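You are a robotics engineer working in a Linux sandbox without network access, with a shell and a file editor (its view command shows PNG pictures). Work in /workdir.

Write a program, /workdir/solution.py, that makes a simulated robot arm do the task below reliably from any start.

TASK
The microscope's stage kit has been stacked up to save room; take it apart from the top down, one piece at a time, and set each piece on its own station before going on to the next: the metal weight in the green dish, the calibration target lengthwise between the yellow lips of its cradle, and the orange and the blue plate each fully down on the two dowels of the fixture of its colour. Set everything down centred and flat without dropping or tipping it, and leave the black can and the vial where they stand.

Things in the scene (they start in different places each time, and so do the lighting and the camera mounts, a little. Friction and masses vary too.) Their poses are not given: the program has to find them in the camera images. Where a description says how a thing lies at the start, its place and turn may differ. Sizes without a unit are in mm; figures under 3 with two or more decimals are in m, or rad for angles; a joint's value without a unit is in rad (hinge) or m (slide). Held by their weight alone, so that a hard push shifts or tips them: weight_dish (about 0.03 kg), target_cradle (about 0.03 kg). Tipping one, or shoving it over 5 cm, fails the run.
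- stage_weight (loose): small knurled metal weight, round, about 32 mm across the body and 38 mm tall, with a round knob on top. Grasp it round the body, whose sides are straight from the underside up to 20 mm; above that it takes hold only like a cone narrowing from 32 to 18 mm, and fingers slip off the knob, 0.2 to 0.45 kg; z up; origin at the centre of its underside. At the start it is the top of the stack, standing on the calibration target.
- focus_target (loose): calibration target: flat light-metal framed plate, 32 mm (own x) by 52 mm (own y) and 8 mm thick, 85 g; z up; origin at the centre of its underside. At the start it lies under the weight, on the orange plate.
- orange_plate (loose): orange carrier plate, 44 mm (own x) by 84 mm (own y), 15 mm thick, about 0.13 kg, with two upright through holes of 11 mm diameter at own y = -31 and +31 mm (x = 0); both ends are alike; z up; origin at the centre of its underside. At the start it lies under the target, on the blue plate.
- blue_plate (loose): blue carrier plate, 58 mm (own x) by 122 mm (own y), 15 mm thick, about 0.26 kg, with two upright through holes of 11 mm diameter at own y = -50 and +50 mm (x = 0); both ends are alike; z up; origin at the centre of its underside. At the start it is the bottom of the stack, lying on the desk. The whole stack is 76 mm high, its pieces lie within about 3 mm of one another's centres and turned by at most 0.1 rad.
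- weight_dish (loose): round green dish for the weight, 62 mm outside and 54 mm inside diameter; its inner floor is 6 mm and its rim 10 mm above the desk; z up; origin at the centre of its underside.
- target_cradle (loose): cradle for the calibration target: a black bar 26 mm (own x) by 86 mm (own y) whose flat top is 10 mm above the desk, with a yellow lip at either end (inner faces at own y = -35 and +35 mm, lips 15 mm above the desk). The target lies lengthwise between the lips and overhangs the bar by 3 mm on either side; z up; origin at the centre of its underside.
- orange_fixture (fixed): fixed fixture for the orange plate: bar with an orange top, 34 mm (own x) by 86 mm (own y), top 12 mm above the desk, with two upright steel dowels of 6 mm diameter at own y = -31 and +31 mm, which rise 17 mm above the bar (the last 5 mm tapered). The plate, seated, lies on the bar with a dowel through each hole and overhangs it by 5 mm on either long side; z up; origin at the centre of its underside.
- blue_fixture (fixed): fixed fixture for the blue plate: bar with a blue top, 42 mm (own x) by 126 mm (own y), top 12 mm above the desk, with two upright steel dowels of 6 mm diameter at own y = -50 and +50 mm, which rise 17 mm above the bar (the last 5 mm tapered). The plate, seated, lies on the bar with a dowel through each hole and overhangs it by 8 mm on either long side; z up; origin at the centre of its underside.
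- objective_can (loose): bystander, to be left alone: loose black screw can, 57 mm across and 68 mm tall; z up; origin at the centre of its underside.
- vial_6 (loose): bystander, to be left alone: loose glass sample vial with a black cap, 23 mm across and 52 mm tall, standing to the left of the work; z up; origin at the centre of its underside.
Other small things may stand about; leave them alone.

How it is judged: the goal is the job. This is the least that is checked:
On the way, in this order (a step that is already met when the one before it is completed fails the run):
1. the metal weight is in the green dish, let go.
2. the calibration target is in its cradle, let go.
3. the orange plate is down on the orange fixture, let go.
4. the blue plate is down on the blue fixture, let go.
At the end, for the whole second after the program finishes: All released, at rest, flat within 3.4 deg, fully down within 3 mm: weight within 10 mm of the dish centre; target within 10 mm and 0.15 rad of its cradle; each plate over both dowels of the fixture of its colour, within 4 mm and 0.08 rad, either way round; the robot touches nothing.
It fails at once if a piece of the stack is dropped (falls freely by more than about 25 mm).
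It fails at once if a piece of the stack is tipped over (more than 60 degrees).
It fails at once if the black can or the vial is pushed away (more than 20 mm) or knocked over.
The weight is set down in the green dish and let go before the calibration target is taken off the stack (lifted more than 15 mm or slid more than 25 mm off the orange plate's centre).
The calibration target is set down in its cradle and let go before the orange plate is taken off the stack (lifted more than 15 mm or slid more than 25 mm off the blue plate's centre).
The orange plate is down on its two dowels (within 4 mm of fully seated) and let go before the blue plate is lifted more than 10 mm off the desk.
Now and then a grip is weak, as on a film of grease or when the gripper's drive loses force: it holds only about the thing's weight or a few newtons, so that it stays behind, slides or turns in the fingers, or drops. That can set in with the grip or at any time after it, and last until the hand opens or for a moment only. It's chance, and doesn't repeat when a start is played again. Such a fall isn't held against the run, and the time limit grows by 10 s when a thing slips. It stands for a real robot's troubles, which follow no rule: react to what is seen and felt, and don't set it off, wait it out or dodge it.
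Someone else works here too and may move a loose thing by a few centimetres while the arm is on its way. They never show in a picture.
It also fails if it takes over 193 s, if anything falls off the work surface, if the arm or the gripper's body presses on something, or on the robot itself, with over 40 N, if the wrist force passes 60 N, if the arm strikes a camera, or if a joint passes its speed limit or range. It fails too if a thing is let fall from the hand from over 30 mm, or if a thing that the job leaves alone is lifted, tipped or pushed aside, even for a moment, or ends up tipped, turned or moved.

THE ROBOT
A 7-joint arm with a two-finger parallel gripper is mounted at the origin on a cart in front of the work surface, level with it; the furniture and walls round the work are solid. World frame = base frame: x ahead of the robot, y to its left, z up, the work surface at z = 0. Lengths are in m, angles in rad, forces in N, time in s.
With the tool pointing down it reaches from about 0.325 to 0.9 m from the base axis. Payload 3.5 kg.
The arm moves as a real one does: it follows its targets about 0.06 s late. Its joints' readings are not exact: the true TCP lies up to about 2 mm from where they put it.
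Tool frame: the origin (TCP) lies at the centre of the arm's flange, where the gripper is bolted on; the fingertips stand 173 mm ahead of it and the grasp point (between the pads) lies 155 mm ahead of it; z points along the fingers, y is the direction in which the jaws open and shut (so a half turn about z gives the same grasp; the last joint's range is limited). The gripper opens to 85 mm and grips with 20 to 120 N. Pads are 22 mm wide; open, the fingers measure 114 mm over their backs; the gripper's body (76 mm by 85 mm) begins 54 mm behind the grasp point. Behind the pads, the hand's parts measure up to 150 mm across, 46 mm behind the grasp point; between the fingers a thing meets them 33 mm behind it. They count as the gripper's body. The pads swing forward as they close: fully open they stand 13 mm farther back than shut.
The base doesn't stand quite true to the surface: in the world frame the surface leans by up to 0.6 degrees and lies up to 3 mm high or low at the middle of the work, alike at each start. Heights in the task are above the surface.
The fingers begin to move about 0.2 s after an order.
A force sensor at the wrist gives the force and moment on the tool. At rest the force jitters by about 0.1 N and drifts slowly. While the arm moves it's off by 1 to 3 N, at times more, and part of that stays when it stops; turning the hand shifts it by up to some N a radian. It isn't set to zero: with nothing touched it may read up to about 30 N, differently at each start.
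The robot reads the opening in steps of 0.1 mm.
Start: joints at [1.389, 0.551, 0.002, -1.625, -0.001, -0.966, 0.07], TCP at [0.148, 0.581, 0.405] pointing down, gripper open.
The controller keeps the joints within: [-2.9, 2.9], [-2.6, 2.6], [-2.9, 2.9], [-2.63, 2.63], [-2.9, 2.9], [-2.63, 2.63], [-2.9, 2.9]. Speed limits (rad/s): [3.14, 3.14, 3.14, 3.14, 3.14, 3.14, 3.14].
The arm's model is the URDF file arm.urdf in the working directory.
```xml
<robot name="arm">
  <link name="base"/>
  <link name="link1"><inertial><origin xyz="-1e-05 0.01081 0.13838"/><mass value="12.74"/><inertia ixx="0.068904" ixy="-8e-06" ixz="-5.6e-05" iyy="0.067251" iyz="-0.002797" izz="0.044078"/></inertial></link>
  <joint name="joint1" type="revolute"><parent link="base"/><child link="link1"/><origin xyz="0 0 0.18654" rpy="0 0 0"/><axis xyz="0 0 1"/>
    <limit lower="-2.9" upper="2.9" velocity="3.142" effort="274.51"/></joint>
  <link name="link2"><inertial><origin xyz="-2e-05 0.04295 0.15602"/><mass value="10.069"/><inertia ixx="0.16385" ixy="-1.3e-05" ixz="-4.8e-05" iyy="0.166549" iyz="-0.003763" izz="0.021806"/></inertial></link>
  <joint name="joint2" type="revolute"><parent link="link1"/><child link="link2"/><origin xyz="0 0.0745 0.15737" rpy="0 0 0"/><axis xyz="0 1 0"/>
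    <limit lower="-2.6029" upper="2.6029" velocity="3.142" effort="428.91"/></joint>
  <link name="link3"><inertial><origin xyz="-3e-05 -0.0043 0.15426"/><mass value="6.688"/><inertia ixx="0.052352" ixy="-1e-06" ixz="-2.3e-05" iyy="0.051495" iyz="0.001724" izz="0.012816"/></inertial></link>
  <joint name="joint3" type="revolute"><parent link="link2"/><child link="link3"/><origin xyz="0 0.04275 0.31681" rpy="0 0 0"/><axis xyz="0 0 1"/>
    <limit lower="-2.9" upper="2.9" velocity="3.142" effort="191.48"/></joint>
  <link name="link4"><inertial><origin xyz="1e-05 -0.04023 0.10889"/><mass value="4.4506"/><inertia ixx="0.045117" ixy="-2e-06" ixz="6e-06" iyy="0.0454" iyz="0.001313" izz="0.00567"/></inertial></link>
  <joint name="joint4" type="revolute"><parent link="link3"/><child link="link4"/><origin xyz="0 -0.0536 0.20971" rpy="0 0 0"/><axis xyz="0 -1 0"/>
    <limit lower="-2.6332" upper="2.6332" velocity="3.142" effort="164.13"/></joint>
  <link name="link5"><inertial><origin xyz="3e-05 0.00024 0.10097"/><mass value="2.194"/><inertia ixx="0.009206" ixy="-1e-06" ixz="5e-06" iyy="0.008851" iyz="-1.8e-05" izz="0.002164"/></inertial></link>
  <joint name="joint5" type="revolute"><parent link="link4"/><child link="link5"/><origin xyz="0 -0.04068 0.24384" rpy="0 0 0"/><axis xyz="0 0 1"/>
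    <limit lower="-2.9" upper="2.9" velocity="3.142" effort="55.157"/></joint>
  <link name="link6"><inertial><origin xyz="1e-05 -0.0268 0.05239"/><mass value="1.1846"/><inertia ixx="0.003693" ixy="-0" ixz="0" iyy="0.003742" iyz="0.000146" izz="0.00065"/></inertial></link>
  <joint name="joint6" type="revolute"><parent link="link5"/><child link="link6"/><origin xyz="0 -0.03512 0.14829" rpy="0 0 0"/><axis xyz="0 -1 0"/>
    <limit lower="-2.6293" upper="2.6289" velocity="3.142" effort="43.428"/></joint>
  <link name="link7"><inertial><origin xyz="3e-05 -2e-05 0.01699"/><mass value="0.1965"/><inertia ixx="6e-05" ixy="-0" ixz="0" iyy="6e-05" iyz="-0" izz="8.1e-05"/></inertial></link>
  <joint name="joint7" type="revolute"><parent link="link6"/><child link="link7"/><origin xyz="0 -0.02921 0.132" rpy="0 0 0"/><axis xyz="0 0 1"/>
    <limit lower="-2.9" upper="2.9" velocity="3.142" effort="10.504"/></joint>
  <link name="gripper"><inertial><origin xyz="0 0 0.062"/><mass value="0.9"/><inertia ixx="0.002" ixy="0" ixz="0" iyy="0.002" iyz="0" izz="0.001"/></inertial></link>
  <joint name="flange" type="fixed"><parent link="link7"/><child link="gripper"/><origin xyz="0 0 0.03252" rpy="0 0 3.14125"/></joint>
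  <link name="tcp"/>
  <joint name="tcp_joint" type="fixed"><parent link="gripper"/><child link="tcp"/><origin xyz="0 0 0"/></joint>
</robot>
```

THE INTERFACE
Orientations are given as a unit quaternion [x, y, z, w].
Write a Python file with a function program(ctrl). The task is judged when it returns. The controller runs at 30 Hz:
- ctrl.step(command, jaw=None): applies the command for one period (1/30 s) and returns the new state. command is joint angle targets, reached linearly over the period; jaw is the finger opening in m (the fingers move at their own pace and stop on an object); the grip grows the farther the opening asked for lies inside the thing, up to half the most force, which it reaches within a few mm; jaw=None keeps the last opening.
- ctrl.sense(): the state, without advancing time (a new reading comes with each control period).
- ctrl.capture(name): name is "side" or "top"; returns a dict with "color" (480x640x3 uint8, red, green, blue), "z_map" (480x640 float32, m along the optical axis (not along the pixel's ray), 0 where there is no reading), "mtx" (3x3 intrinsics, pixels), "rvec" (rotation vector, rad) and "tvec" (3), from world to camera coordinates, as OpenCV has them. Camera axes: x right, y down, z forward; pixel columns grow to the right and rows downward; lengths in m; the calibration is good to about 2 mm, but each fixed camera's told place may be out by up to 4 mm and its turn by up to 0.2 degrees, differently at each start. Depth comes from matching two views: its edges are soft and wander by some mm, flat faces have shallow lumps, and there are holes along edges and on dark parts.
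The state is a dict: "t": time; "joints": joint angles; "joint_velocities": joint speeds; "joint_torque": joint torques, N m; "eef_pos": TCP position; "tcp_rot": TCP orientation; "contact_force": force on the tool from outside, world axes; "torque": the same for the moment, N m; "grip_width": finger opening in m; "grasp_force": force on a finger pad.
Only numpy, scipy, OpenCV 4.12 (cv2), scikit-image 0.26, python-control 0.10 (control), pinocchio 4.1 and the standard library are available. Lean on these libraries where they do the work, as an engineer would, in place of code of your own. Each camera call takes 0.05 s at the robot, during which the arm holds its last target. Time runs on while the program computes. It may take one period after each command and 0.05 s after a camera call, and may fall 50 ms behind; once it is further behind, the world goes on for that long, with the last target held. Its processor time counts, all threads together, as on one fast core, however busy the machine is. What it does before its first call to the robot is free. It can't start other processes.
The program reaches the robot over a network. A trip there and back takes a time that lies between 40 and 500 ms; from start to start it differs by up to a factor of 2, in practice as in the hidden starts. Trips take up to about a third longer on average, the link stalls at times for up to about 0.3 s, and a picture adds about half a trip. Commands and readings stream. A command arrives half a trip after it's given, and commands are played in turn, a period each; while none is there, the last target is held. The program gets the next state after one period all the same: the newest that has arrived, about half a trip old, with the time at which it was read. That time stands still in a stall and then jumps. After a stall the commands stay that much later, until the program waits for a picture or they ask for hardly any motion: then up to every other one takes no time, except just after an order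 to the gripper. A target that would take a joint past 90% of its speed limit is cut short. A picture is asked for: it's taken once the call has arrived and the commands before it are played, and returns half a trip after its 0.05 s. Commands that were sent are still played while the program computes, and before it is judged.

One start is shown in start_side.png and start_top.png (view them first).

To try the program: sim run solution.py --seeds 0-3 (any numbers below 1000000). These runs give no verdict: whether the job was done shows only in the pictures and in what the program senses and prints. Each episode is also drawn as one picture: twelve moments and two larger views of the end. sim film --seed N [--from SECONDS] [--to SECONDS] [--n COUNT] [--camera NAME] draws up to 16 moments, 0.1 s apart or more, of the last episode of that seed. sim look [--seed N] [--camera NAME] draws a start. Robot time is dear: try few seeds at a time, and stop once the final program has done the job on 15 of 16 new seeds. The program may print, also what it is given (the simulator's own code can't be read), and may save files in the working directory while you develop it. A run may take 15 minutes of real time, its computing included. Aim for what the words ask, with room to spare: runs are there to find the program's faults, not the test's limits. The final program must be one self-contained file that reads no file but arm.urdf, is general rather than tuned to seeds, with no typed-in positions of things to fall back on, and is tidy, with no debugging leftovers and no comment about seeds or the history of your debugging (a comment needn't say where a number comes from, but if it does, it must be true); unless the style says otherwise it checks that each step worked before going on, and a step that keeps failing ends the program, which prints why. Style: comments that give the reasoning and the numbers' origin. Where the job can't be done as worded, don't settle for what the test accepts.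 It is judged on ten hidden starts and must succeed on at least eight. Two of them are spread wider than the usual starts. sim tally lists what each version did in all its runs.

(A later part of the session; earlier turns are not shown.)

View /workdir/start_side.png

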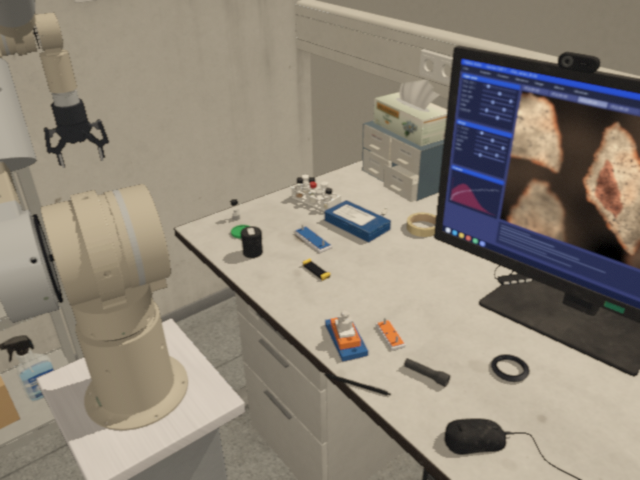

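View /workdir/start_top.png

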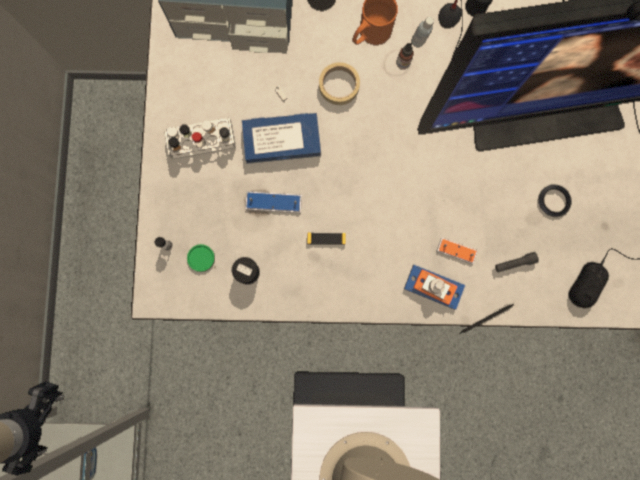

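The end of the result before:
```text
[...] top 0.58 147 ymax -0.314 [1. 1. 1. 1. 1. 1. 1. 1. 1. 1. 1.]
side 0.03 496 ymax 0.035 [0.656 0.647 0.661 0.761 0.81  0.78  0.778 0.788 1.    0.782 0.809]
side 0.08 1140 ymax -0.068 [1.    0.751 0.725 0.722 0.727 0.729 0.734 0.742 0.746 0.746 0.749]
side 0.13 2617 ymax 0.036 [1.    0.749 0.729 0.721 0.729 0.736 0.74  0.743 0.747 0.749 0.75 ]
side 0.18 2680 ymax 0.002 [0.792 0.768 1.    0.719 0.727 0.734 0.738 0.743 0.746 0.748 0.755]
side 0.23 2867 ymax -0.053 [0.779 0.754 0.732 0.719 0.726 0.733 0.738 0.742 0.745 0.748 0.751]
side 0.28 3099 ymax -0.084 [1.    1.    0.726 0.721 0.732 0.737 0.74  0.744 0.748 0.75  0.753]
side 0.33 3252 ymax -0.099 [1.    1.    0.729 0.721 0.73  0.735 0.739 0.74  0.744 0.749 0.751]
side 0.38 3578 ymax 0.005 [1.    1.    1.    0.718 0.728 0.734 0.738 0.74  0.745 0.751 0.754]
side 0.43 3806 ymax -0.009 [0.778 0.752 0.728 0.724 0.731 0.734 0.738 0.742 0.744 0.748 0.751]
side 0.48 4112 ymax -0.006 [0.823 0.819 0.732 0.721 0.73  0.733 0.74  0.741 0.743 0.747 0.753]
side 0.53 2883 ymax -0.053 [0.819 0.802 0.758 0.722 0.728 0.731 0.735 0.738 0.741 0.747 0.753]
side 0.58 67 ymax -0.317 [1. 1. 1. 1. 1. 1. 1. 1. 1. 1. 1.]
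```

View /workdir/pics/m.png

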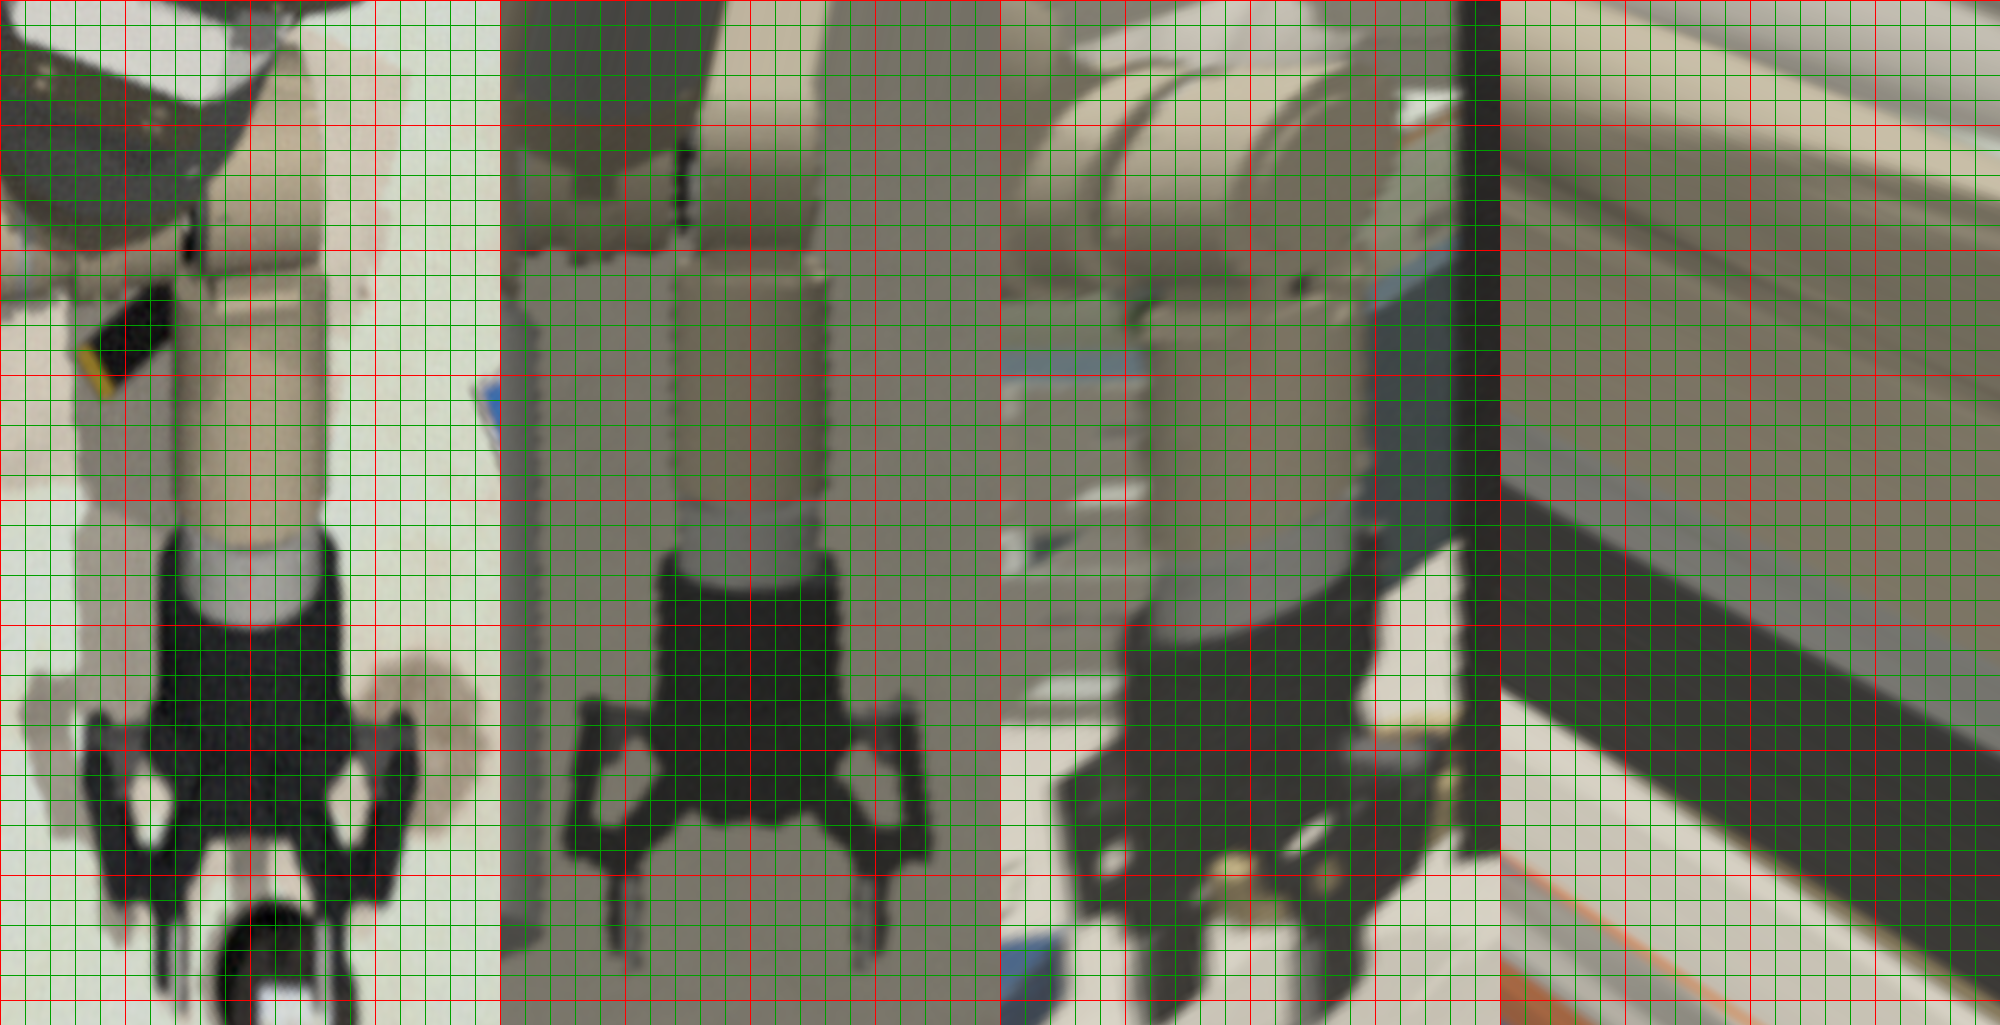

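```bash
cd /workdir; mkdir -p looks; for s in $(seq 100 199); do f=$(sim look --seed $s --camera top | awk '{print $2}'); mv $f looks/$s.png; done
cat > dev/a7.py <<'E'
import sys,pickle,glob; sys.path.insert(0,'.')
from solution import *
r=pickle.load(open('data/r5415.pkl','rb'));f0=r['pics'][0][1];c=Camera(f0);c.pose=pin.SE3(r['job'][0])
sift=cv2.SIFT_create(contrastThreshold=.01);mask=np.zeros((480,640),np.uint8);mask[:180,140:420]=1;mask[150:340,490:]=1;mask[305:335,120:]=1
k0,d0=sift.detectAndCompute(f0['color'],mask);out=[]
for fn in sorted(glob.glob('looks/*')):
    I=cv2.imread(fn)[...,::-1].copy();k,d=sift.detectAndCompute(I,None)
    m=[a for a,b in cv2.BFMatcher().knnMatch(d0,d,k=2) if a.distance<.75*b.distance]
    H,_=cv2.estimateAffinePartial2D(np.float32([k[a.trainIdx].pt for a in m]),np.float32([k0[a.queryIdx].pt for a in m]),ransacReprojThreshold=2)
    f=dict(f0,color=cv2.warpAffine(I,H,(640,480),flags=cv2.INTER_CUBIC));c.white=np.median(f['color'][170:310,160:520].reshape(-1,3),0).astype(np.float32)
    v=View(c,f);P=[];S=[]
    for a in ((BLUE,0,ORANGE),(DISH,),(CRADLE,),(ORANGE_FIXTURE,),(BLUE_FIXTURE,),(ORANGE,.015,TARGET)):
        P.append(v.find(*a,least=0));S.append(v.score)
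    out.append((fn,np.array(P),S))
pickle.dump(out,open('dev/stats.pkl','wb'))
P=np.array([o[1] for o in out]);S=np.array([o[2] for o in out]);np.set_printoptions(precision=3,suppress=True,linewidth=200)
print(P.min(0),P.max(0),S.min(0),np.linalg.norm(P[:,0,:2]-P[:,5,:2],axis=1).max())
wall=np.linspace([.724,-.09],[.775,-.35],60)
for fn,p,s in out:
    for i in range(5):
        d=np.linalg.norm(wall-p[i,:2],axis=1).min()
        if d<.09: print(fn,i,p[i],round(d,3))
E
python dev/a7.py
```

```text
[[ 0.386 -0.213 -0.039]
 [ 0.373 -0.232  0.   ]
 [ 0.378 -0.204  1.225]
 [ 0.36  -0.237  1.227]
 [ 0.384 -0.236  1.234]
 [ 0.395 -0.213 -0.065]] [[0.673 0.415 3.056]
 [0.703 0.411 0.   ]
 [0.706 0.425 1.921]
 [0.716 0.454 1.92 ]
 [0.681 0.445 1.913]
 [0.672 0.416 3.057]] [0.534 0.949 0.908 0.881 0.794 0.742] 0.45363172459638085
looks/102.png 1 [ 0.665 -0.177  0.   ] 0.075
looks/105.png 0 [ 0.673 -0.091  1.319] 0.051
looks/110.png 1 [ 0.684 -0.032  0.   ] 0.071
looks/120.png 2 [ 0.669 -0.028  1.558] 0.083
looks/130.png 3 [ 0.662 -0.116  1.583] 0.066
looks/133.png 3 [ 0.691 -0.166  1.835] 0.047
looks/141.png 2 [ 0.672 -0.072  1.504] 0.055
looks/142.png 4 [ 0.681 -0.11   1.896] 0.046
looks/148.png 4 [ 0.643 -0.067  1.691] 0.084
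looks/155.png 3 [ 0.664 -0.036  1.83 ] 0.08
looks/158.png 1 [ 0.703 -0.077  0.   ] 0.025
looks/163.png 1 [ 0.689 -0.159  0.   ] 0.047
looks/169.png 2 [ 0.693 -0.098  1.453] 0.032
looks/173.png 2 [ 0.654 -0.113  1.846] 0.073
looks/174.png 2 [ 0.694 -0.023  1.868] 0.073
looks/180.png 1 [ 0.688 -0.054  0.   ] 0.051
looks/185.png 1 [ 0.687 -0.152  0.   ] 0.048
```

```bash
cd /workdir; python - <<'E'
import pickle,cv2,numpy as np
o=pickle.load(open('dev/stats.pkl','rb'))
bad=[(f,p.round(3),np.round(s,2)) for f,p,s in o if np.linalg.norm(p[0,:2]-p[5,:2])>.008]
for b in bad: print(b)
print(sorted(round(float(s[0]),2) for f,p,s in o)[:8])
T=[cv2.resize(cv2.imread(f'looks/{k}.png')[90:250,330:530],None,fx=2,fy=2,interpolation=cv2.INTER_CUBIC) for k in (105,133,141,142,158,163,169,185)]
B=[cv2.imread(b[0])[90:350,120:520] for b in bad][:4];B+=[B[0]*0]*(4-len(B))
cv2.imwrite('pics/m.png',np.vstack([np.hstack(T[:4]),np.hstack(T[4:]),np.hstack(B)]))
E
```

View /workdir/pics/m.png

```text
('looks/151.png', array([[ 0.647,  0.226,  0.141],
       [ 0.479,  0.364,  0.   ],
       [ 0.415,  0.125,  1.891],
       [ 0.424, -0.046,  1.854],
       [ 0.608,  0.188,  1.708],
       [ 0.621, -0.1  ,  2.014]]), array([0.56, 0.96, 0.94, 0.96, 0.93, 0.78], dtype=float32))
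('looks/173.png', array([[ 0.386,  0.385,  1.562],
       [ 0.531,  0.411,  0.   ],
       [ 0.654, -0.113,  1.846],
       [ 0.602,  0.161,  1.384],
       [ 0.395,  0.385,  1.563],
       [ 0.488, -0.057,  2.61 ]]), array([0.53, 0.98, 0.98, 0.93, 0.96, 0.83], dtype=float32))
[0.53, 0.56, 0.57, 0.57, 0.59, 0.62, 0.62, 0.62]
```

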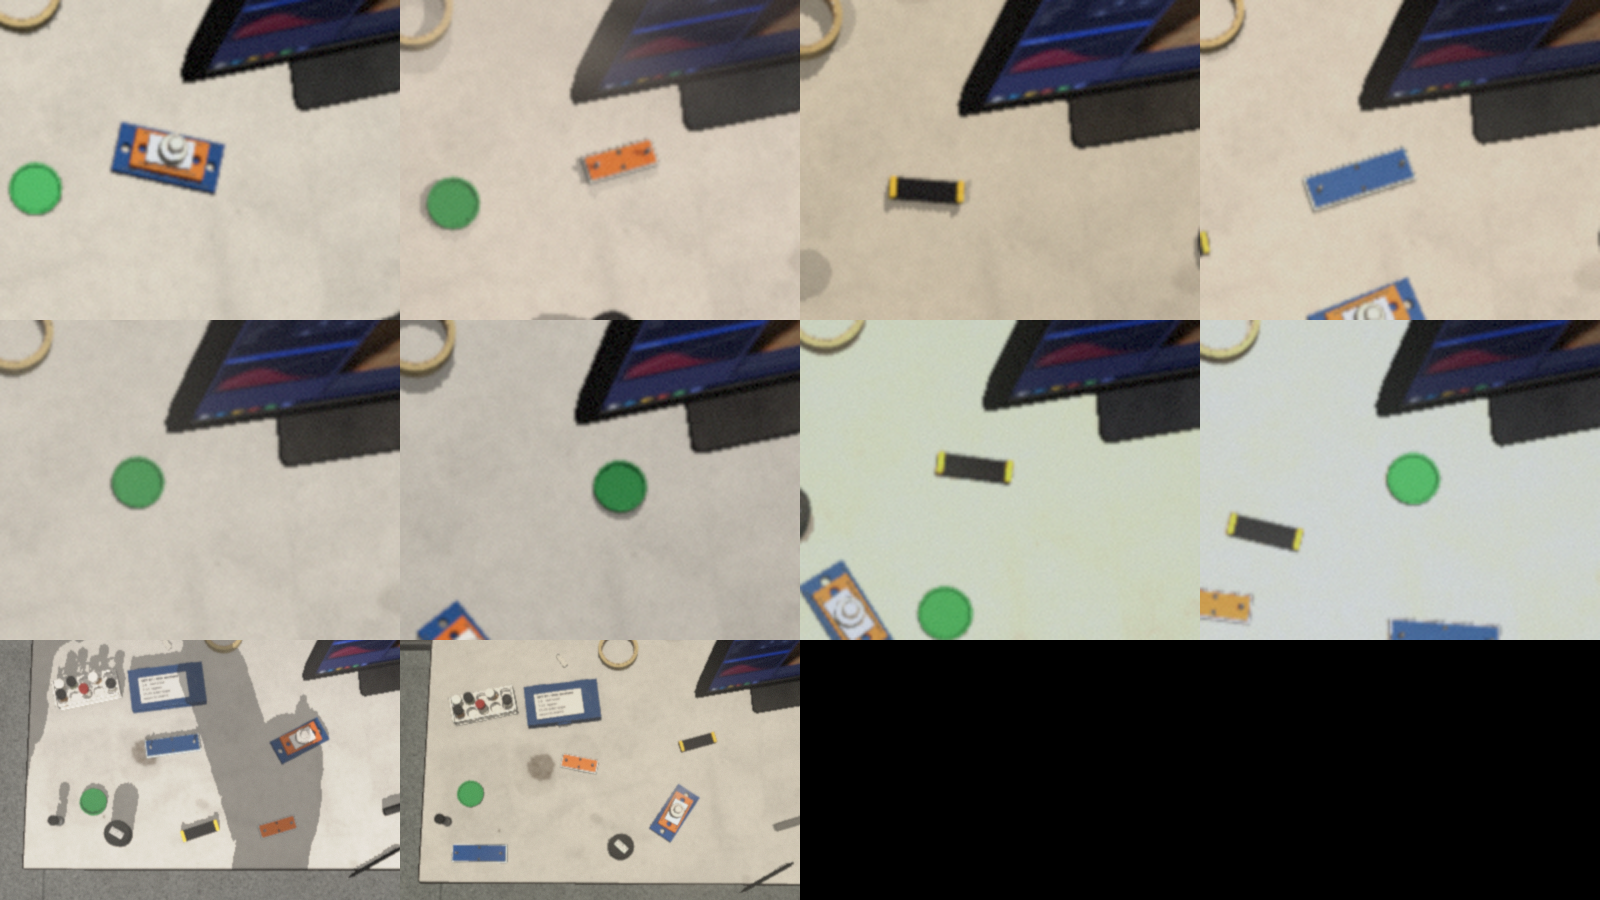

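```bash
cd /workdir; cp solution.py dev/v1.py; python - <<'E'
s=open('solution.py').read()
def rep(a,b):
    global s
    assert s.count(a)==1,(a,s.count(a)); s=s.replace(a,b)
def cut(a,b,new):
    global s
    i=s.index(a);j=s.index(b,i);s=s[:i]+new+s[j:]
rep('''side.  The hand's pose is (x, y, z, yaw), for the tips of the shut fingers.''','''side.  The hand's pose is (x, y, z, yaw, lean), for the tips of the shut fingers;
lean is about the jaw axis, so it leaves the pads upright and a held piece flat.''')
cut('''
    @property
    def drop(self):''','''

# The tips stay''','')
cut('    def joints_for(','    @property\n    def pose','''    def joints_for(self, pose):
        """Joints for a hand pose.  Joint 5 is the one kept at zero, because near the
        base it lines up with joint 7 and would spin."""
        x, y, _, yaw, lean = pose
        bearing = np.arctan2(y, x)
        aside = lean * np.sin(yaw - bearing)
        guess = np.array([bearing + 1.5 * aside, 0.8, -1.5 * aside, -1.9, 0.0, -0.5, bearing - yaw])
        return self.inverse(pin.SE3(pin.rpy.rpyToMatrix(np.pi, lean, yaw), np.array(pose[:3])), guess, 4)

    def pose_of(self, q):
        frame = self.forward(q)
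        _, lean, yaw = pin.rpy.matrixToRpy(frame.rotation)
        # Of the equal angles, the one that joint 7 gives.
        bearing = np.arctan2(frame.translation[1], frame.translation[0])
        yaw += 2 * np.pi * np.round((bearing - q[6] - yaw) / (2 * np.pi))
        return np.r_[frame.translation, yaw, lean]

    def spheres(self, pose, opening):
        """Rows (x, y, z, radius) that fill the hand and the wrist, as they measure in
        the pictures.  Below: (across, along the jaw axis, behind the tips, radius) in mm."""
        hand = self.forward(self.joints_for(pose))
        gap, back = opening / 2 / MM, pad_retreat(opening) / MM
        finger = [(3, gap + 7, back + 9, 9), (3, gap + 7, back + 28, 9),
                  (5, gap + 18, back + 48, 14), (5, gap / 2 + 36, 80, 14), (5, 53, 104, 14)]
        local = [(i * x, j * y, h, r) for x, y, h, r in finger for i in (-1, 1) for j in (-1, 1)]
        local = MM * np.array(local + [(0, 0, h, 40) for h in (105, 135, 160)] + [(0, 0, h, 33) for h in (200, 240, 280)])
        centres = hand.translation + (local[:, :3] * [1, 1, -1]) @ hand.rotation.T
        housing = [self.desk.actInv(self.data.oMi[6].act(np.array([0, y, 0]))) for y in np.linspace(-0.03, 0.06, 4)]
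        return np.vstack([np.c_[centres, local[:, 3]], np.c_[housing, np.full(4, 46 * MM)]])

''')
cut('    def nearest_yaw','    def step(','')
rep("self.move(np.r_[self.pose[:2], z, self.pose[3]], speed, blend)","self.move(at_height(self.pose, z), speed, blend)")
rep("np.linspace(a, b, 2 + int(np.linalg.norm(b[:3] - a[:3]) / 0.02))[1:]","np.linspace(a, b, 2 + int(np.abs((b - a) * [50, 50, 50, 10, 10]).max()))[1:]")
rep('''"""Straight lines through hand poses."""''','''"""Straight lines through hand poses, solved every 20 mm or 0.1 rad."""''')
cut('    def travel(','    def force(','''    def travel(self, goal):
        """Take the empty hand up, upright across at travel height, and down to `goal`."""
        if self.pose[2] < TRAVEL_Z - 30 * MM:
            self.move_z(TRAVEL_Z - 30 * MM, 0.25, 0.25)
        start = self.pose
        line = np.linspace(start, goal, 12)
        line[:, 2] = np.linspace(max(start[2], TRAVEL_Z), max(goal[2], TRAVEL_Z), len(line))
        line[:, 4] = 0.0
        # Bend the line round the base, near which the arm cannot point down.
        reach = np.linalg.norm(line[:, :2], axis=1)
        line[:, :2] *= (np.maximum(reach, min(reach[0], reach[-1], 0.45)) / reach)[:, None]
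        if abs(start[4]) > 0.05:
            self.move(line[0], 0.3, 0.6)
        if abs(goal[4]) > 0.05:
            self.move(line[1:], 0.7)
            self.move(np.array([at_height(goal, line[-1, 2]), goal]), 0.2, 0.6)
        else:
            self.move(np.vstack([line[1:], goal]), 0.7)

''')
rep('''def distance(a, b):''','''def at_height(pose, z):
    return np.r_[pose[:2], z, pose[3:]]


def distance(a, b):''')
# ---- find: blue plate counts orange on it
rep('''        colour = ramp(tint(plan, "warm" if thing.colour == "lips" else thing.colour), 0.15, 0.35)
''','''        colour = ramp(tint(plan, "warm" if thing.colour == "lips" else thing.colour), 0.15, 0.35)
        if thing is BLUE and cover is not None:     # in the stack most of it shows orange
            colour = np.maximum(colour, ramp(tint(plan, "warm"), 0.15, 0.35))
''')
# ---- terrain
cut('class Terrain:','# ---------------------------------------------------------------- the job','''class Terrain:
    """What stands on the desk: low things to pass over, and a wall (the monitor) to go round."""

    def __init__(self, view):
        relief = np.nan_to_num(view.relief)
        wall = relief > TRAVEL_Z - 10 * MM
        self.to_wall = np.ones(COARSE.shape)
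        self.wall_bottom = 0.0
        if wall.any():
            self.to_wall = (ndimage.distance_transform_edt(~wall) - ndimage.distance_transform_edt(wall)) * COARSE.cell
            # The screen hangs clear of the desk; its lowest points show how far.
            points = view.points[wall[COARSE.index(view.points)]]
            self.wall_bottom = np.percentile(points[points[:, 2] > 60 * MM, 2], 1)
        # Under the screen, and in depth's fringe round it, only its foot is left.
        self.heights = np.where(self.to_wall < 12 * MM, np.minimum(relief, 30 * MM), relief).clip(0)
        rgb = view.plan(0.0)[FINE.index(COARSE.xy)]
        # Things too flat for the depth picture still show as dark or coloured.
        marked = (rgb.max(axis=-1) < 0.42) | (np.ptp(rgb, axis=-1) > 0.3)
        self.off_desk = spread(relief < -30 * MM, 5 * MM) > 0
        self.taken = ndimage.binary_opening(self.heights > 8 * MM) | marked | self.off_desk

    @property
    def room(self):
        """Distance from each cell to the nearest thing."""
        return ndimage.distance_transform_edt(~self.taken) * COARSE.cell

    def remove(self, thing, pose, base):
        """Take a piece that is about to be lifted out of the map; depth blurs it by 15 mm."""
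        own = COARSE.footprint(thing, pose, 15 * MM)
        self.heights[own] = np.minimum(self.heights[own], base)
        if base == 0:
            self.taken[own] = False

    def wall_gap(self, spheres):
        """Least distance from the spheres to the wall, beside it or under it."""
        cells = (spheres[:, :2] - Grid.LOW) / COARSE.cell
        beside = ndimage.map_coordinates(self.to_wall, cells.T, order=1, mode="nearest")
        return np.min(np.maximum(beside, self.wall_bottom - spheres[:, 2]) - spheres[:, 3])

    def away_from_wall(self, xy):
        slope = np.gradient(ndimage.gaussian_filter(self.to_wall, 2))
        return unit(np.array([axis[COARSE.index(xy)] for axis in slope]) + 1e-9)

    def overlap(self, margin, skip=False):
        """A function telling how far spheres must rise to clear the low things, when
        those within `margin` sideways count and those in the mask `skip` do not."""
        heights = np.where((self.heights < 8 * MM) | skip, -1.0, self.heights)     # under 8 mm is noise
        thin, thick = spread(heights, 12 * MM + margin), spread(heights, 40 * MM + margin)

        def rise(spheres):
            cells = COARSE.index(spheres)
            return np.max(np.where(spheres[:, 3] < 20 * MM, thin[cells], thick[cells]) - spheres[:, 2] + spheres[:, 3])
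        return rise

    def free_spot(self, near, room):
        """The spot nearest to `near` with `room` all round, or with the most there is."""
        reach = np.linalg.norm(COARSE.xy, axis=-1)
        cost = np.linalg.norm(COARSE.xy - near[:2], axis=-1) + 20 * np.maximum(room - self.room, 0)
        cost[(reach < 0.40) | (reach > 0.72) | (self.to_wall < 0.13)] = np.inf
        return COARSE.xy[np.unravel_index(cost.argmin(), cost.shape)]

    def route(self, start, goal, radius, floor):
        """Points (x, y, height of the underside) from start to goal for a load of
        this radius.  The route keeps low and over bare desk where it can, so that a
        piece that slips has a short fall and lands flat, harming nothing."""
        need = np.maximum(spread(self.heights, radius + 15 * MM) + 14 * MM, floor)
        room = self.room
        # Cost per step, in units of a step over open desk.
        cost = (1 + 6 * (1 - ramp(room, radius, radius + 45 * MM)) + 10 * (room < radius / 2) + 400 * (need - floor)
                + 100 * spread(self.off_desk, 30 * MM) + 200 * (1 - ramp(self.to_wall, 0.0, 0.13)))
        cost[np.linalg.norm(COARSE.xy, axis=-1) < 0.35] += 1000
        cells, _ = route_through_array(cost, COARSE.index(start), COARSE.index(goal))
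        line = np.vstack([start[:2], COARSE.xy[tuple(np.transpose(cells))], goal[:2]])
        line = ndimage.gaussian_filter1d(line, 4, axis=0, mode="nearest")
        line = np.vstack([start[:2], line[::3], goal[:2]])
        return np.c_[line, need[COARSE.index(line)]]


# ---------------------------------------------------------------- one piece

@dataclass(frozen=True)
class Grip:
    """How a piece is held: how far from its middle, and with the hand leaning how much."""
    move: Move
    shift: float
    lean: float

    @property
    def offset(self):
        """The hand's pose from the piece's underside: along the piece, and up.  The pads
        are 22 mm wide; leaning, their lower corner is what holds and what must stay clear."""
        ahead = pad_retreat(self.move.piece.width)
        return (self.shift - (8 * MM + ahead) * np.sin(self.lean),
                self.move.tips + 11 * MM * abs(np.sin(self.lean)) - ahead * np.cos(self.lean))

    def hand(self, xy, z, yaw):
        along, up = self.offset
        return np.r_[xy[:2] + along * rot2(yaw)[:, 0], z + up, yaw, self.lean]

    def piece(self, hand):
        along, up = self.offset
        return np.r_[hand[:2] - along * rot2(hand[3])[:, 0], hand[2] - up]


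class Transfer:
    """One attempt at taking a piece to its station."""

    def __init__(self, job, move, pose, base, station, layers, by_feel):
        self.job, self.arm, self.move, self.piece = job, job.arm, move, move.piece
        self.pose, self.base, self.station = pose, base, station
        self.by_feel = by_feel      # for a piece that may lie close to something else
        self.opening = self.piece.width + (14 if by_feel and not self.piece.round else 20) * MM
        self.hover = 48 * MM if self.piece is WEIGHT else 33 * MM   # rise that takes the tips well over it
        self.terrain = Terrain(job.top)
        self.terrain.remove(self.piece, pose, base)
        own = COARSE.footprint(self.piece, pose, 10 * MM) | COARSE.footprint(move.station, station, 15 * MM)
        for thing, where, _ in layers:
            own |= COARSE.footprint(thing, where, 15 * MM) & (base > 0)
        self.crowding = self.terrain.overlap(3 * MM, own)
        self.grip, self.pick_yaw, self.place_yaw = self.choose_grip()

    # -- planning

    def turns(self, grip, pose, z, opening):
        """(cost, yaw, gap to the wall) of each way round that the hand can stand at a place.
        The cost is in mm of missing room, plus a little for what is merely less handy."""
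        bearing = np.arctan2(pose[1], pose[0])
        yaws = bearing + np.arange(12) * np.pi / 6 if self.piece.round else pose[2] + np.array([0, np.pi])
        options = []
        for yaw in bearing + (yaws - bearing + np.pi) % (2 * np.pi) - np.pi:
            try:
                joints = self.arm.joints_for(at_height(grip.hand(pose, z, yaw), TRAVEL_Z))
                low, high = (self.arm.spheres(grip.hand(pose, z + up, yaw), opening) for up in (0, self.hover))
            except Failure:
                continue
            if abs(joints[6]) < 2.5:
                gap = min(self.terrain.wall_gap(low), self.terrain.wall_gap(high))
                cost = 3 * max(10 - gap / MM, 0) + 0.5 * max(self.crowding(low) / MM, 0)
                options.append((cost + 0.1 * abs(joints[6]) + 3 * max(-grip.lean * np.sin(yaw), 0), yaw, gap))
        return options

    def choose_grip(self):
        """The middle of the piece with an upright hand, unless that lacks room at either
        end of the way; then the least shift and lean that make room."""
        piece, move = self.piece, self.move
        shifts = [0.0] if piece.round else np.linspace(-1, 1, 5) * min(piece.length / 2 - 14 * MM, 30 * MM)
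        leans = np.radians(np.arange(-30, 31, 10) if piece.round else [-55, -45, -30, -15, 0, 15, 30, 45, 55])
        grips = sorted(((8 * abs(lean) + 0.1 * abs(shift) / MM, Grip(move, shift, lean))
                        for shift in shifts for lean in leans), key=lambda entry: entry[0])
        best = (np.inf, None, None, None, -np.inf)
        for price, grip in grips:
            if price >= best[0]:
                break
            ends = self.turns(grip, self.station, move.seat, piece.width + 12 * MM)
            for cost, yaw, gap in self.turns(grip, self.pose, self.base, self.opening):
                for end_cost, end_yaw, end_gap in ends:
                    total = price + cost + end_cost + 0.3 * abs(end_yaw - yaw)
                    if total < best[0]:
                        best = (total, grip, yaw, end_yaw, min(gap, end_gap))
        print("   grip", round(best[0], 1), best[1] and (best[1].shift, round(best[1].lean, 2)), np.round(best[2:], 3))
        if best[4] < -5 * MM:       # the map errs by about this much, on the safe side
            raise Failure(f"there is no room for the hand to take the {piece.name} to its station")
        return best[1:4]

    def standoff(self, hand):
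        """The hand's pose, moved out from the wall until it is free to rise and stand upright."""
        step = np.r_[15 * MM * self.terrain.away_from_wall(hand), 0, 0, 0]
        for k in range(12):
            high = at_height(hand + k * step, TRAVEL_Z)
            if min(self.terrain.wall_gap(self.arm.spheres(p, self.opening)) for p in (high, high * [1, 1, 1, 1, 0])) > 25 * MM:
                break
        return hand + k * step

    def cleared(self, poses):
        """A path of hand poses, raised where the hand would come within 12 mm of a low thing."""
        rise = self.terrain.overlap(12 * MM)
        poses = np.array(poses)
        poses[:, 2] += [max(rise(self.arm.spheres(p, self.arm.jaw + 7 * MM)) + 12 * MM, 0) for p in poses]
        poses[:, 2] = ndimage.maximum_filter1d(poses[:, 2], 3)
        if min(self.terrain.wall_gap(self.arm.spheres(p, self.piece.width)) for p in poses) < -8 * MM:
            raise Retry("the way is blocked")
        return poses

    # -- moving

    def approach(self, hand):
        """Bring the empty hand to a pose; near the wall it comes in sideways and slowly."""
        outside = self.standoff(hand)
        if distance(outside, hand) == 0:
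            self.arm.travel(hand)
            return
        path = self.cleared(np.linspace(outside, hand, 6))
        self.arm.travel(path[0])
        self.arm.move(np.vstack([path[1:], hand]), 0.1)

    def back_off(self):
        """Where the wall is near, go out sideways, far enough for the hand to rise."""
        hand = self.arm.pose
        outside = self.standoff(hand)
        if distance(outside, hand) > 0:
            self.arm.move(self.cleared(np.linspace(hand, outside, 6)), 0.1)

    def pick(self):
        arm, piece = self.arm, self.piece
        goal = self.grip.hand(self.pose, self.base, self.pick_yaw)
        arm.jaw = self.opening
        self.approach(at_height(goal, goal[2] + self.hover))
        side = self.job.picture("side")
        if side.shows_move(self.job.side, ("blue", "warm", "green"), side.region(self.pose, 0.1, 30 * MM)):
            raise Retry("things have been moved")
        if self.by_feel:
            overlap = piece.top - self.move.tips
            arm.descend(goal[2] + overlap + 3 * MM)
            if arm.press(goal[2], arm.tare()) is not None:
                swing = pad_retreat(self.opening) - pad_retreat(piece.width)    # the pads go down as they close
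                if arm.pose[2] + swing > goal[2] + overlap - 4 * MM:
                    raise Retry("the fingers met something on the way down")
                arm.move_z(arm.pose[2] + swing + 1 * MM, 0.02)
        else:
            arm.descend(goal[2])
            arm.settle()
        # Asking for 7 mm less gives the full 60 N, at which the opening reads 2 to 3 mm under size.
        width = arm.set_jaw(piece.width - 7 * MM)
        if abs(width + 2 * MM - piece.width) > 3 * MM:
            raise Retry(f"the fingers closed to {width / MM:.0f} mm")
        arm.held = width

    def lift(self):
        """Rise until the pads would be off a piece that stayed behind, and let the
        readings catch up, so that such a piece is not dragged off the stack."""
        self.arm.move_z(self.arm.pose[2] + self.piece.top - self.move.tips + 7 * MM, 0.06)
        self.arm.settle()

    def carry(self, goal, yaw):
        """Take the piece to above `goal`, slowly enough for the weight not to topple if it falls."""
        arm = self.arm
        start = arm.pose
        route = self.terrain.route(self.grip.piece(start), goal, reach_of(self.piece), self.move.carry)
        # Turn on the part of the way that is far from the wall.
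        turned = np.cumsum(np.r_[0, ramp(self.terrain.to_wall[COARSE.index(route[1:])], 0.09, 0.2) + 1e-3])
        yaws = start[3] + (yaw - start[3]) * turned / turned[-1]
        path = self.cleared([self.grip.hand(point, point[2], turn) for point, turn in zip(route, yaws)])
        if path[0, 2] > start[2] + 2 * MM:
            arm.move_z(path[0, 2], 0.08)
        arm.move(path[1:], 0.2, 0.5, turn_rate=1.0)

    def follow_station(self):
        """Having arrived over a loose station, go after it if it has been moved.  The
        arm hides it from the top camera now, so this is the side camera's work."""
        arm, thing, before = self.arm, self.move.station, self.job.side
        for _ in range(3):
            side = self.job.picture("side")
            region = side.region(self.station, 0.1, 15 * MM)
            if thing is CRADLE:     # lifting the target has bared orange: that is no move
                region &= ~side.region(self.pose, 35 * MM, 40 * MM)
            if not side.shows_move(before, ["green" if thing is DISH else "warm"], region):
                return
            self.back_off()
            arm.move_z(TRAVEL_Z, 0.15)      # get the piece out of the line of sight
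            before = self.job.picture("side")
            try:
                found = before.find(thing, least=0.6)
            except Failure:
                break
            options = [(cost + 0.3 * abs(yaw - arm.pose[3]), yaw) for cost, yaw, gap
                       in self.turns(self.grip, found, self.move.seat, self.piece.width + 12 * MM) if gap > 0]
            if distance(found, self.station) > 0.12 or not options:
                break
            self.job.log(f"the {thing.name} has been moved by {distance(found, self.station) / MM:.0f} mm")
            self.station = found
            arm.move_z(self.cleared([self.grip.hand(self.grip.piece(arm.pose), self.move.carry, arm.pose[3])])[0, 2], 0.15)
            self.carry(found, min(options)[1])
        raise Retry(f"the {thing.name} has been moved out of sight or reach")

    def seat(self):
        """Lower the piece until it rests on its station.  A plate that stops on a
        dowel is shifted the way the taper pushes it or, failing that, tried on a ring
        of 3 mm, a little more than the holes' play."""
        arm, move = self.arm, self.move
        seat = move.seat + self.grip.offset[1]
        if arm.pose[2] > seat + move.feel + 3 * MM:
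            arm.move_z(seat + move.feel, 0.08)
        zero, centre = arm.tare(), arm.pose[:2]
        ring = [centre + 3 * MM * rot2(arm.pose[3] + k * np.pi / 3)[:, 0] for k in (0, 3, 1, 4, 2, 5)]
        for _ in range(10):
            force = arm.press(seat - 4 * MM, zero)
            short = arm.pose[2] - seat
            print("   contact", force, round(short / MM, 1))
            if force is None or move.station not in self.job.fixtures or not arm.holding:
                return      # the next look tells how it lies
            pushed = np.linalg.norm(force[:2]) > max(3.0, 0.4 * force[2])
            # Below the tapers (12 mm) only the bar can stop it: it has slid in the fingers.
            if short < 2 * MM or (short < 10 * MM and not pushed):
                return
            if not pushed and not ring:
                break
            pose = at_height(arm.pose, arm.pose[2] + 1.5 * MM)
            aside = pose[:2] + 1.2 * MM * unit(force[:2]) if pushed else ring.pop(0)
            arm.move(np.array([pose, np.r_[aside, pose[2:]]]), 0.02, 0.2)
            arm.wait(0.4)       # until the readings show the load gone
        raise Retry(f"it stops {short / MM:.0f} mm short of its seat")

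    def set_aside(self):
        """Put a doubtfully held piece down, to be gripped afresh: back where it came
        from if it is still over that place, else on the nearest bare desk."""
        arm, level = self.arm, self.base
        arm.held = None
        here = self.grip.piece(arm.pose)
        if distance(here, self.pose) > 4 * MM:
            level, spot = 0.0, self.terrain.free_spot(here, reach_of(self.piece) + 10 * MM)
            if distance(here, spot) > COARSE.cell:
                self.carry(spot, arm.pose[3])
        level += self.grip.offset[1]
        if arm.holding and arm.pose[2] > level + 20 * MM:
            arm.move_z(level + 16 * MM, 0.08)
        if arm.holding:
            arm.press(level - 2 * MM, arm.tare())

    def deliver(self):
        self.lift()
        self.carry(self.station, self.place_yaw)
        if self.move.station not in self.job.fixtures:
            self.follow_station()
        try:
            self.seat()
        except Slip as slip:
            # Over its station, the best way down is the one it is on.
            self.job.log(f"{self.piece.name}: {slip}")
            if self.arm.holding:
                self.seat()

    def run(self):
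        """However it goes, this ends with the hand empty and free to rise."""
        arm, gripped = self.arm, False
        try:
            self.pick()
            gripped = True
            self.deliver()
        except (Slip, Retry) as trouble:
            self.job.log(f"{self.piece.name}: {trouble}")
            if gripped and arm.holding:
                self.set_aside()
        arm.set_jaw(max(arm.jaw, self.piece.width + 12 * MM))
        if distance(self.standoff(arm.pose), arm.pose) > 0:
            level = self.move.seat if distance(arm.pose, self.station) < distance(arm.pose, self.pose) else self.base
            arm.move_z(max(arm.pose[2], level + self.grip.offset[1] + self.hover), 0.1)
            self.back_off()


''')
rep("def follow(self, joints, speed, blend=0.4):","def follow(self, joints, speed, blend=0.4, turn_rate=2.0):")
rep('''        2 rad/s (under two thirds of the limit) at any joint.''','''        `turn_rate` (the limit is 3.14 rad/s) at any joint.''')
rep(".max(axis=1) / 2.0)",".max(axis=1) / turn_rate)")
rep("def move(self, poses, speed, blend=0.4):","def move(self, poses, speed, blend=0.4, turn_rate=2.0):")
rep("np.vstack(dense)], speed, blend)","np.vstack(dense)], speed, blend, turn_rate)")
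# relief / points
cut("    @property\n    def relief","    def search(",'''    @cached_property
    def points(self):
        """The points seen over the grid."""
        camera = self.camera
        points = cloud(camera.pose, camera.mtx, self.depth)
        # Heights count from the desk as this camera's depth has it.
        points[..., 2] = cloud(camera.told * plane_frame(camera.plane), camera.mtx, self.depth)[..., 2]
        return points[np.all((points[..., :2] > Grid.LOW) & (points[..., :2] < Grid.HIGH), axis=-1)]

    @cached_property
    def relief(self):
        """Height over the desk on the coarse grid; NaN where nothing was seen."""
        relief = np.full(COARSE.shape, -np.inf)
        np.maximum.at(relief, COARSE.index(self.points), self.points[:, 2])
        return np.where(np.isfinite(relief), relief, np.nan)

''')
rep("        self._relief = None\n","")
rep("from dataclasses import dataclass\n","from dataclasses import dataclass\nfrom functools import cached_property\n")
rep("        self.camera = camera\n        self.rgb","        self.camera, self.frame = camera, frame\n        self.rgb")
# job
rep("arm.joints_for(np.r_[point[:2], 0.2, bearing])","arm.joints_for(np.r_[point[:2], 0.2, bearing, 0])")
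rep("arm.joints_for(np.r_[point[:2], 0.17, bearing])","arm.joints_for(np.r_[point[:2], 0.2, bearing + 0.5, 0])")
rep("arm.travel(np.r_[spot, TRAVEL_Z, arm.pose[3]])","arm.travel(np.r_[spot, TRAVEL_Z, np.arctan2(spot[1], spot[0]), 0])")
rep('''        stack = self.top.find(BLUE, cover=ORANGE, least=0.4)
        sightings = self.sight_hand()
        spot = self.touch_desk(stack)
''','''        sightings = self.sight_hand()
        self.look()
        spot = self.touch_desk(self.top.find(BLUE, cover=TARGET))
''')
rep("        self.first.forget_relief()\n","        self.first = self.top = View(camera, self.top.frame)\n")
rep("self.top.find(BLUE, cover=ORANGE, least=0.4), 15","self.top.find(BLUE, cover=TARGET), 15")
rep("cover=TARGET, least=0.4), 30","cover=TARGET), 30")
rep('''    def locate(self, move, station):''','''    def locate(self, move, station, layers):''')
rep("        layers = self.stack_under(move)\n        if piece.colour","        if piece.colour")
rep("(9 if piece is WEIGHT else 6) * MM","(11 if piece is WEIGHT else 8) * MM")
cut("    # -- handling one piece","    def run(self):\n        self.calibrate",'''    # -- the work

    def place(self, move):
        """Work at a piece until the top camera shows it on its station."""
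        for attempt in range(ATTEMPTS + 1):
            station, layers = self.station_of(move), self.stack_under(move)
            pose, base = self.locate(move, station, layers)
            print("  ", pose.round(4), station.round(4))
            if self.is_placed(move, pose, base, station):
                self.log(f"the {move.piece.name} is in place, {distance(pose, station) / MM:.1f} mm off centre")
                self.placed[move.piece] = pose
                return
            if attempt < ATTEMPTS:
                as_stacked = attempt == 0 and base == move.level and move.piece not in self.placed
                Transfer(self, move, pose, base, station, layers, by_feel=not as_stacked).run()
                self.look()
        raise Failure(f"the {move.piece.name} is not in place after {ATTEMPTS} attempts")

''')
rep("    except Failure as reason:","    except (Failure, Retry) as reason:")
open('solution.py','w').write(s)
E
cat > dev/t3.py <<'E'
# offline: plan grips for the surveyed layouts on a recorded depth picture; check IK continuity
import sys,pickle,time; sys.path.insert(0,'.')
from solution import *
np.set_printoptions(precision=2,suppress=True,linewidth=200)
r=pickle.load(open('data/r2209.pkl','rb'));f=r['pics'][0][1];c=Camera(f);c.pose=pin.SE3(r['job'][0])
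class C:
    q=np.array([1.389,0.551,0.002,-1.625,-0.001,-0.966,0.07]);log=[]
    def sense(s): return {'joints':s.q,'grip_width':.03,'grasp_force':60,'t':0}
    def step(s,q,j): s.q=q;s.log.append(q);return s.sense()
j=Job.__new__(Job);ct=C();j.arm=arm=Arm(ct,pin.buildModelFromUrdf('arm.urdf'));j.top=View(c,f);park=arm.pose
rel=j.top.relief;rel[(COARSE.xy[...,0]<.69)&(COARSE.xy[...,0]>.35)&(abs(COARSE.xy[...,1]-.12)<.38)]=0
print(Terrain(j.top).wall_bottom)
import builtins
for fn,P,S in pickle.load(open('dev/stats.pkl','rb')):
  if fn[6:9] in ('151','173'): P[0]=P[5]
  for m,st in zip(MOVES,P[1:5]):
    if min(distance(p,(.73,y)) for p in (P[0],st) for y in(-.09,-.15,-.2))>float(sys.argv[1]): continue
    print(fn[6:9],m.piece.name,P[0],st,end='');t=time.time()
    try:
        T=Transfer(j,m,P[0],m.level,st,[(BLUE,P[0],0)],False);t=time.time()-t;ct.log.clear();arm.jaw=T.opening
        g=T.grip.hand(T.pose,T.base,T.pick_yaw);T.approach(at_height(g,g[2]+T.hover));arm.descend(g[2]);arm.jaw=m.piece.width-.007;T.lift();T.carry(st,T.place_yaw)
        z=arm.pose[2]-T.grip.offset[1];T.back_off();arm.travel(park)
        Q=np.array(ct.log);gap=min(T.terrain.wall_gap(arm.spheres(arm.pose_of(q),m.piece.width)) for q in Q[::3])
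        print(f'        plan {t:.2f}s move {len(Q)/30:.1f}s gap {gap*1e3:.0f} z {z*1e3:.0f}',abs(Q).max(0),abs(np.diff(Q,axis=0)).max()*30)
    except (Failure,Retry) as e: print('  FAIL',e);arm.q=arm.joints_for(park)
E
python dev/t3.py .085
```

```text
0.11235926385598737
102 weight [0.39 0.28 1.7 ] [ 0.66 -0.18  0.  ]   grip 1.6 (0.0, np.float64(-0.17)) [-0.43 -0.26  0.04]
        plan 0.06s move 10.8s gap 36 z 36 [1.39 0.85 0.27 2.27 0.   0.97 1.25] 1.9184197210695535
105 weight [ 0.67 -0.09  1.32] [0.64 0.06 0.  ]   grip 1.5 (0.0, np.float64(-0.17)) [-0.14  0.1   0.03]
        plan 0.06s move 9.2s gap 29 z 36 [1.39 0.84 0.02 2.03 0.   0.97 0.11] 1.4750168077902404
105 target [ 0.67 -0.09  1.32] [0.49 0.15 1.74]   grip 7.8 (np.float64(0.012000000000000002), np.float64(0.79)) [1.32 1.74 0.01]
        plan 0.11s move 10.3s gap 14 z 36 [1.39 1.42 0.71 2.04 0.   1.1  1.38] 1.9395983374480041
105 orange plate [ 0.67 -0.09  1.32] [0.51 0.42 1.6 ]   grip 7.3 (np.float64(0.028000000000000004), np.float64(0.52)) [1.32 1.6  0.02]
        plan 0.08s move 11.7s gap 17 z 44 [1.39 1.25 0.52 2.01 0.   1.37 1.33] 1.6044848087826782
105 blue plate [ 0.67 -0.09  1.32] [ 0.46 -0.02  1.58]   grip 9.6 (np.float64(0.03), np.float64(0.79)) [1.32 1.58 0.03]
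        plan 0.13s move 10.7s gap 26 z 44 [1.39 1.46 0.72 2.11 0.   1.11 1.48] 1.8807716200128244
110 weight [0.5  0.19 0.25] [ 0.68 -0.03  0.  ]   grip 0.1 (0.0, np.float64(0.0)) [-0.15 -0.05  0.03]
        plan 0.03s move 8.3s gap 25 z 36 [1.39 0.91 0.   2.19 0.   0.97 0.62] 1.3866198662242568
130 orange plate [ 0.46 -0.01  3.03] [ 0.66 -0.12  1.58]   grip 7.6 (np.float64(-0.028000000000000004), np.float64(-0.52)) [-0.11 -1.56  0.01]
        plan 0.08s move 11.0s gap 16 z 44 [1.39 1.17 0.61 2.59 0.   0.97 1.77] 1.9750283842510785
133 orange plate [0.43 0.   1.06] [ 0.69 -0.17  1.83]   grip 35.4 (np.float64(0.028000000000000004), np.float64(0.96)) [1.06 1.83 0.  ]
        plan 0.13s move 11.1s gap 4 z 44 [1.39 1.55 0.93 2.15 0.   1.22 2.01] 1.944233136914053
141 target [0.49 0.38 1.83] [ 0.67 -0.07  1.5 ]   grip 2.4 (np.float64(0.0), np.float64(0.26)) [1.83 1.5  0.01]
        plan 0.04s move 10.4s gap 14 z 36 [1.39 1.03 0.33 2.06 0.   0.97 1.54] 1.9998175306262256
142 blue plate [ 0.52 -0.12  1.96] [ 0.68 -0.11  1.9 ]   grip 5.4 (np.float64(-0.03), np.float64(-0.26)) [-1.19 -1.25  0.02]
        plan 0.06s move 9.7s gap 16 z 44 [1.39 0.98 0.36 2.1  0.   0.97 1.33] 1.543544461640003
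155 orange plate [0.51 0.04 1.52] [ 0.66 -0.04  1.83]   grip 0.4 (np.float64(0.0), np.float64(0.0)) [-1.62 -1.31  0.04]
        plan 0.02s move 6.7s gap 34 z 44 [1.39 0.88 0.   2.09 0.   0.97 1.78] 1.96957567221757
158 weight [0.42 0.41 0.06] [ 0.7  -0.08  0.  ]   grip 3.0 (0.0, np.float64(-0.35)) [-0.26 -0.11  0.02]
        plan 0.09s move 11.3s gap 17 z 44 [1.39 0.95 0.45 2.38 0.   0.97 1.33] 1.9999999155343766
163 weight [0.49 0.02 0.64] [ 0.69 -0.16  0.  ]   grip 1.5 (0.0, np.float64(-0.17)) [ 0.05 -0.23  0.01]
        plan 0.06s move 9.9s gap 17 z 44 [1.39 0.87 0.05 2.19 0.   0.97 0.19] 1.5423730394588298
169 target [0.52 0.04 0.56] [ 0.69 -0.1   1.45]   grip 14.9 (np.float64(0.012000000000000002), np.float64(0.79)) [0.56 1.45 0.01]
        plan 0.13s move 10.0s gap 10 z 44 [1.39 1.41 0.75 2.07 0.   1.54 1.52] 1.953572842167599
173 target [ 0.49 -0.06  2.61] [ 0.65 -0.11  1.85]   grip 2.5 (np.float64(0.0), np.float64(-0.26)) [-0.53 -1.29  0.01]
        plan 0.04s move 9.5s gap 14 z 36 [1.39 0.98 0.33 2.21 0.   0.97 1.34] 1.5418650265160438
174 target [0.54 0.08 2.26] [ 0.69 -0.02  1.87]   grip 0.4 (np.float64(0.0), np.float64(0.0)) [-0.88 -1.27  0.03]
        plan 0.02s move 6.5s gap 27 z 36 [1.39 0.93 0.   2.02 0.   0.97 1.33] 1.4314011924285075
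180 weight [0.51 0.17 2.99] [ 0.69 -0.05  0.  ]   grip 1.5 (0.0, np.float64(-0.17)) [-0.2  -0.08  0.03]
        plan 0.06s move 10.1s gap 25 z 44 [1.39 0.84 0.17 2.29 0.   0.97 0.7 ] 1.4039650424059091
185 weight [0.45 0.21 1.71] [ 0.69 -0.15  0.  ]   grip 1.5 (0.0, np.float64(-0.17)) [-0.09 -0.22  0.02]
        plan 0.06s move 10.7s gap 18 z 44 [1.39 0.86 0.18 2.29 0.   0.97 0.69] 1.5409175994856417
195 target [0.52 0.23 2.99] [ 0.65 -0.19  1.22]   grip 0.6 (np.float64(0.0), np.float64(0.0)) [-0.15  1.23  0.01]
        plan 0.03s move 9.9s gap 13 z 36 [1.39 0.9  0.   2.25 0.   0.97 1.53] 1.5452521813339049
```

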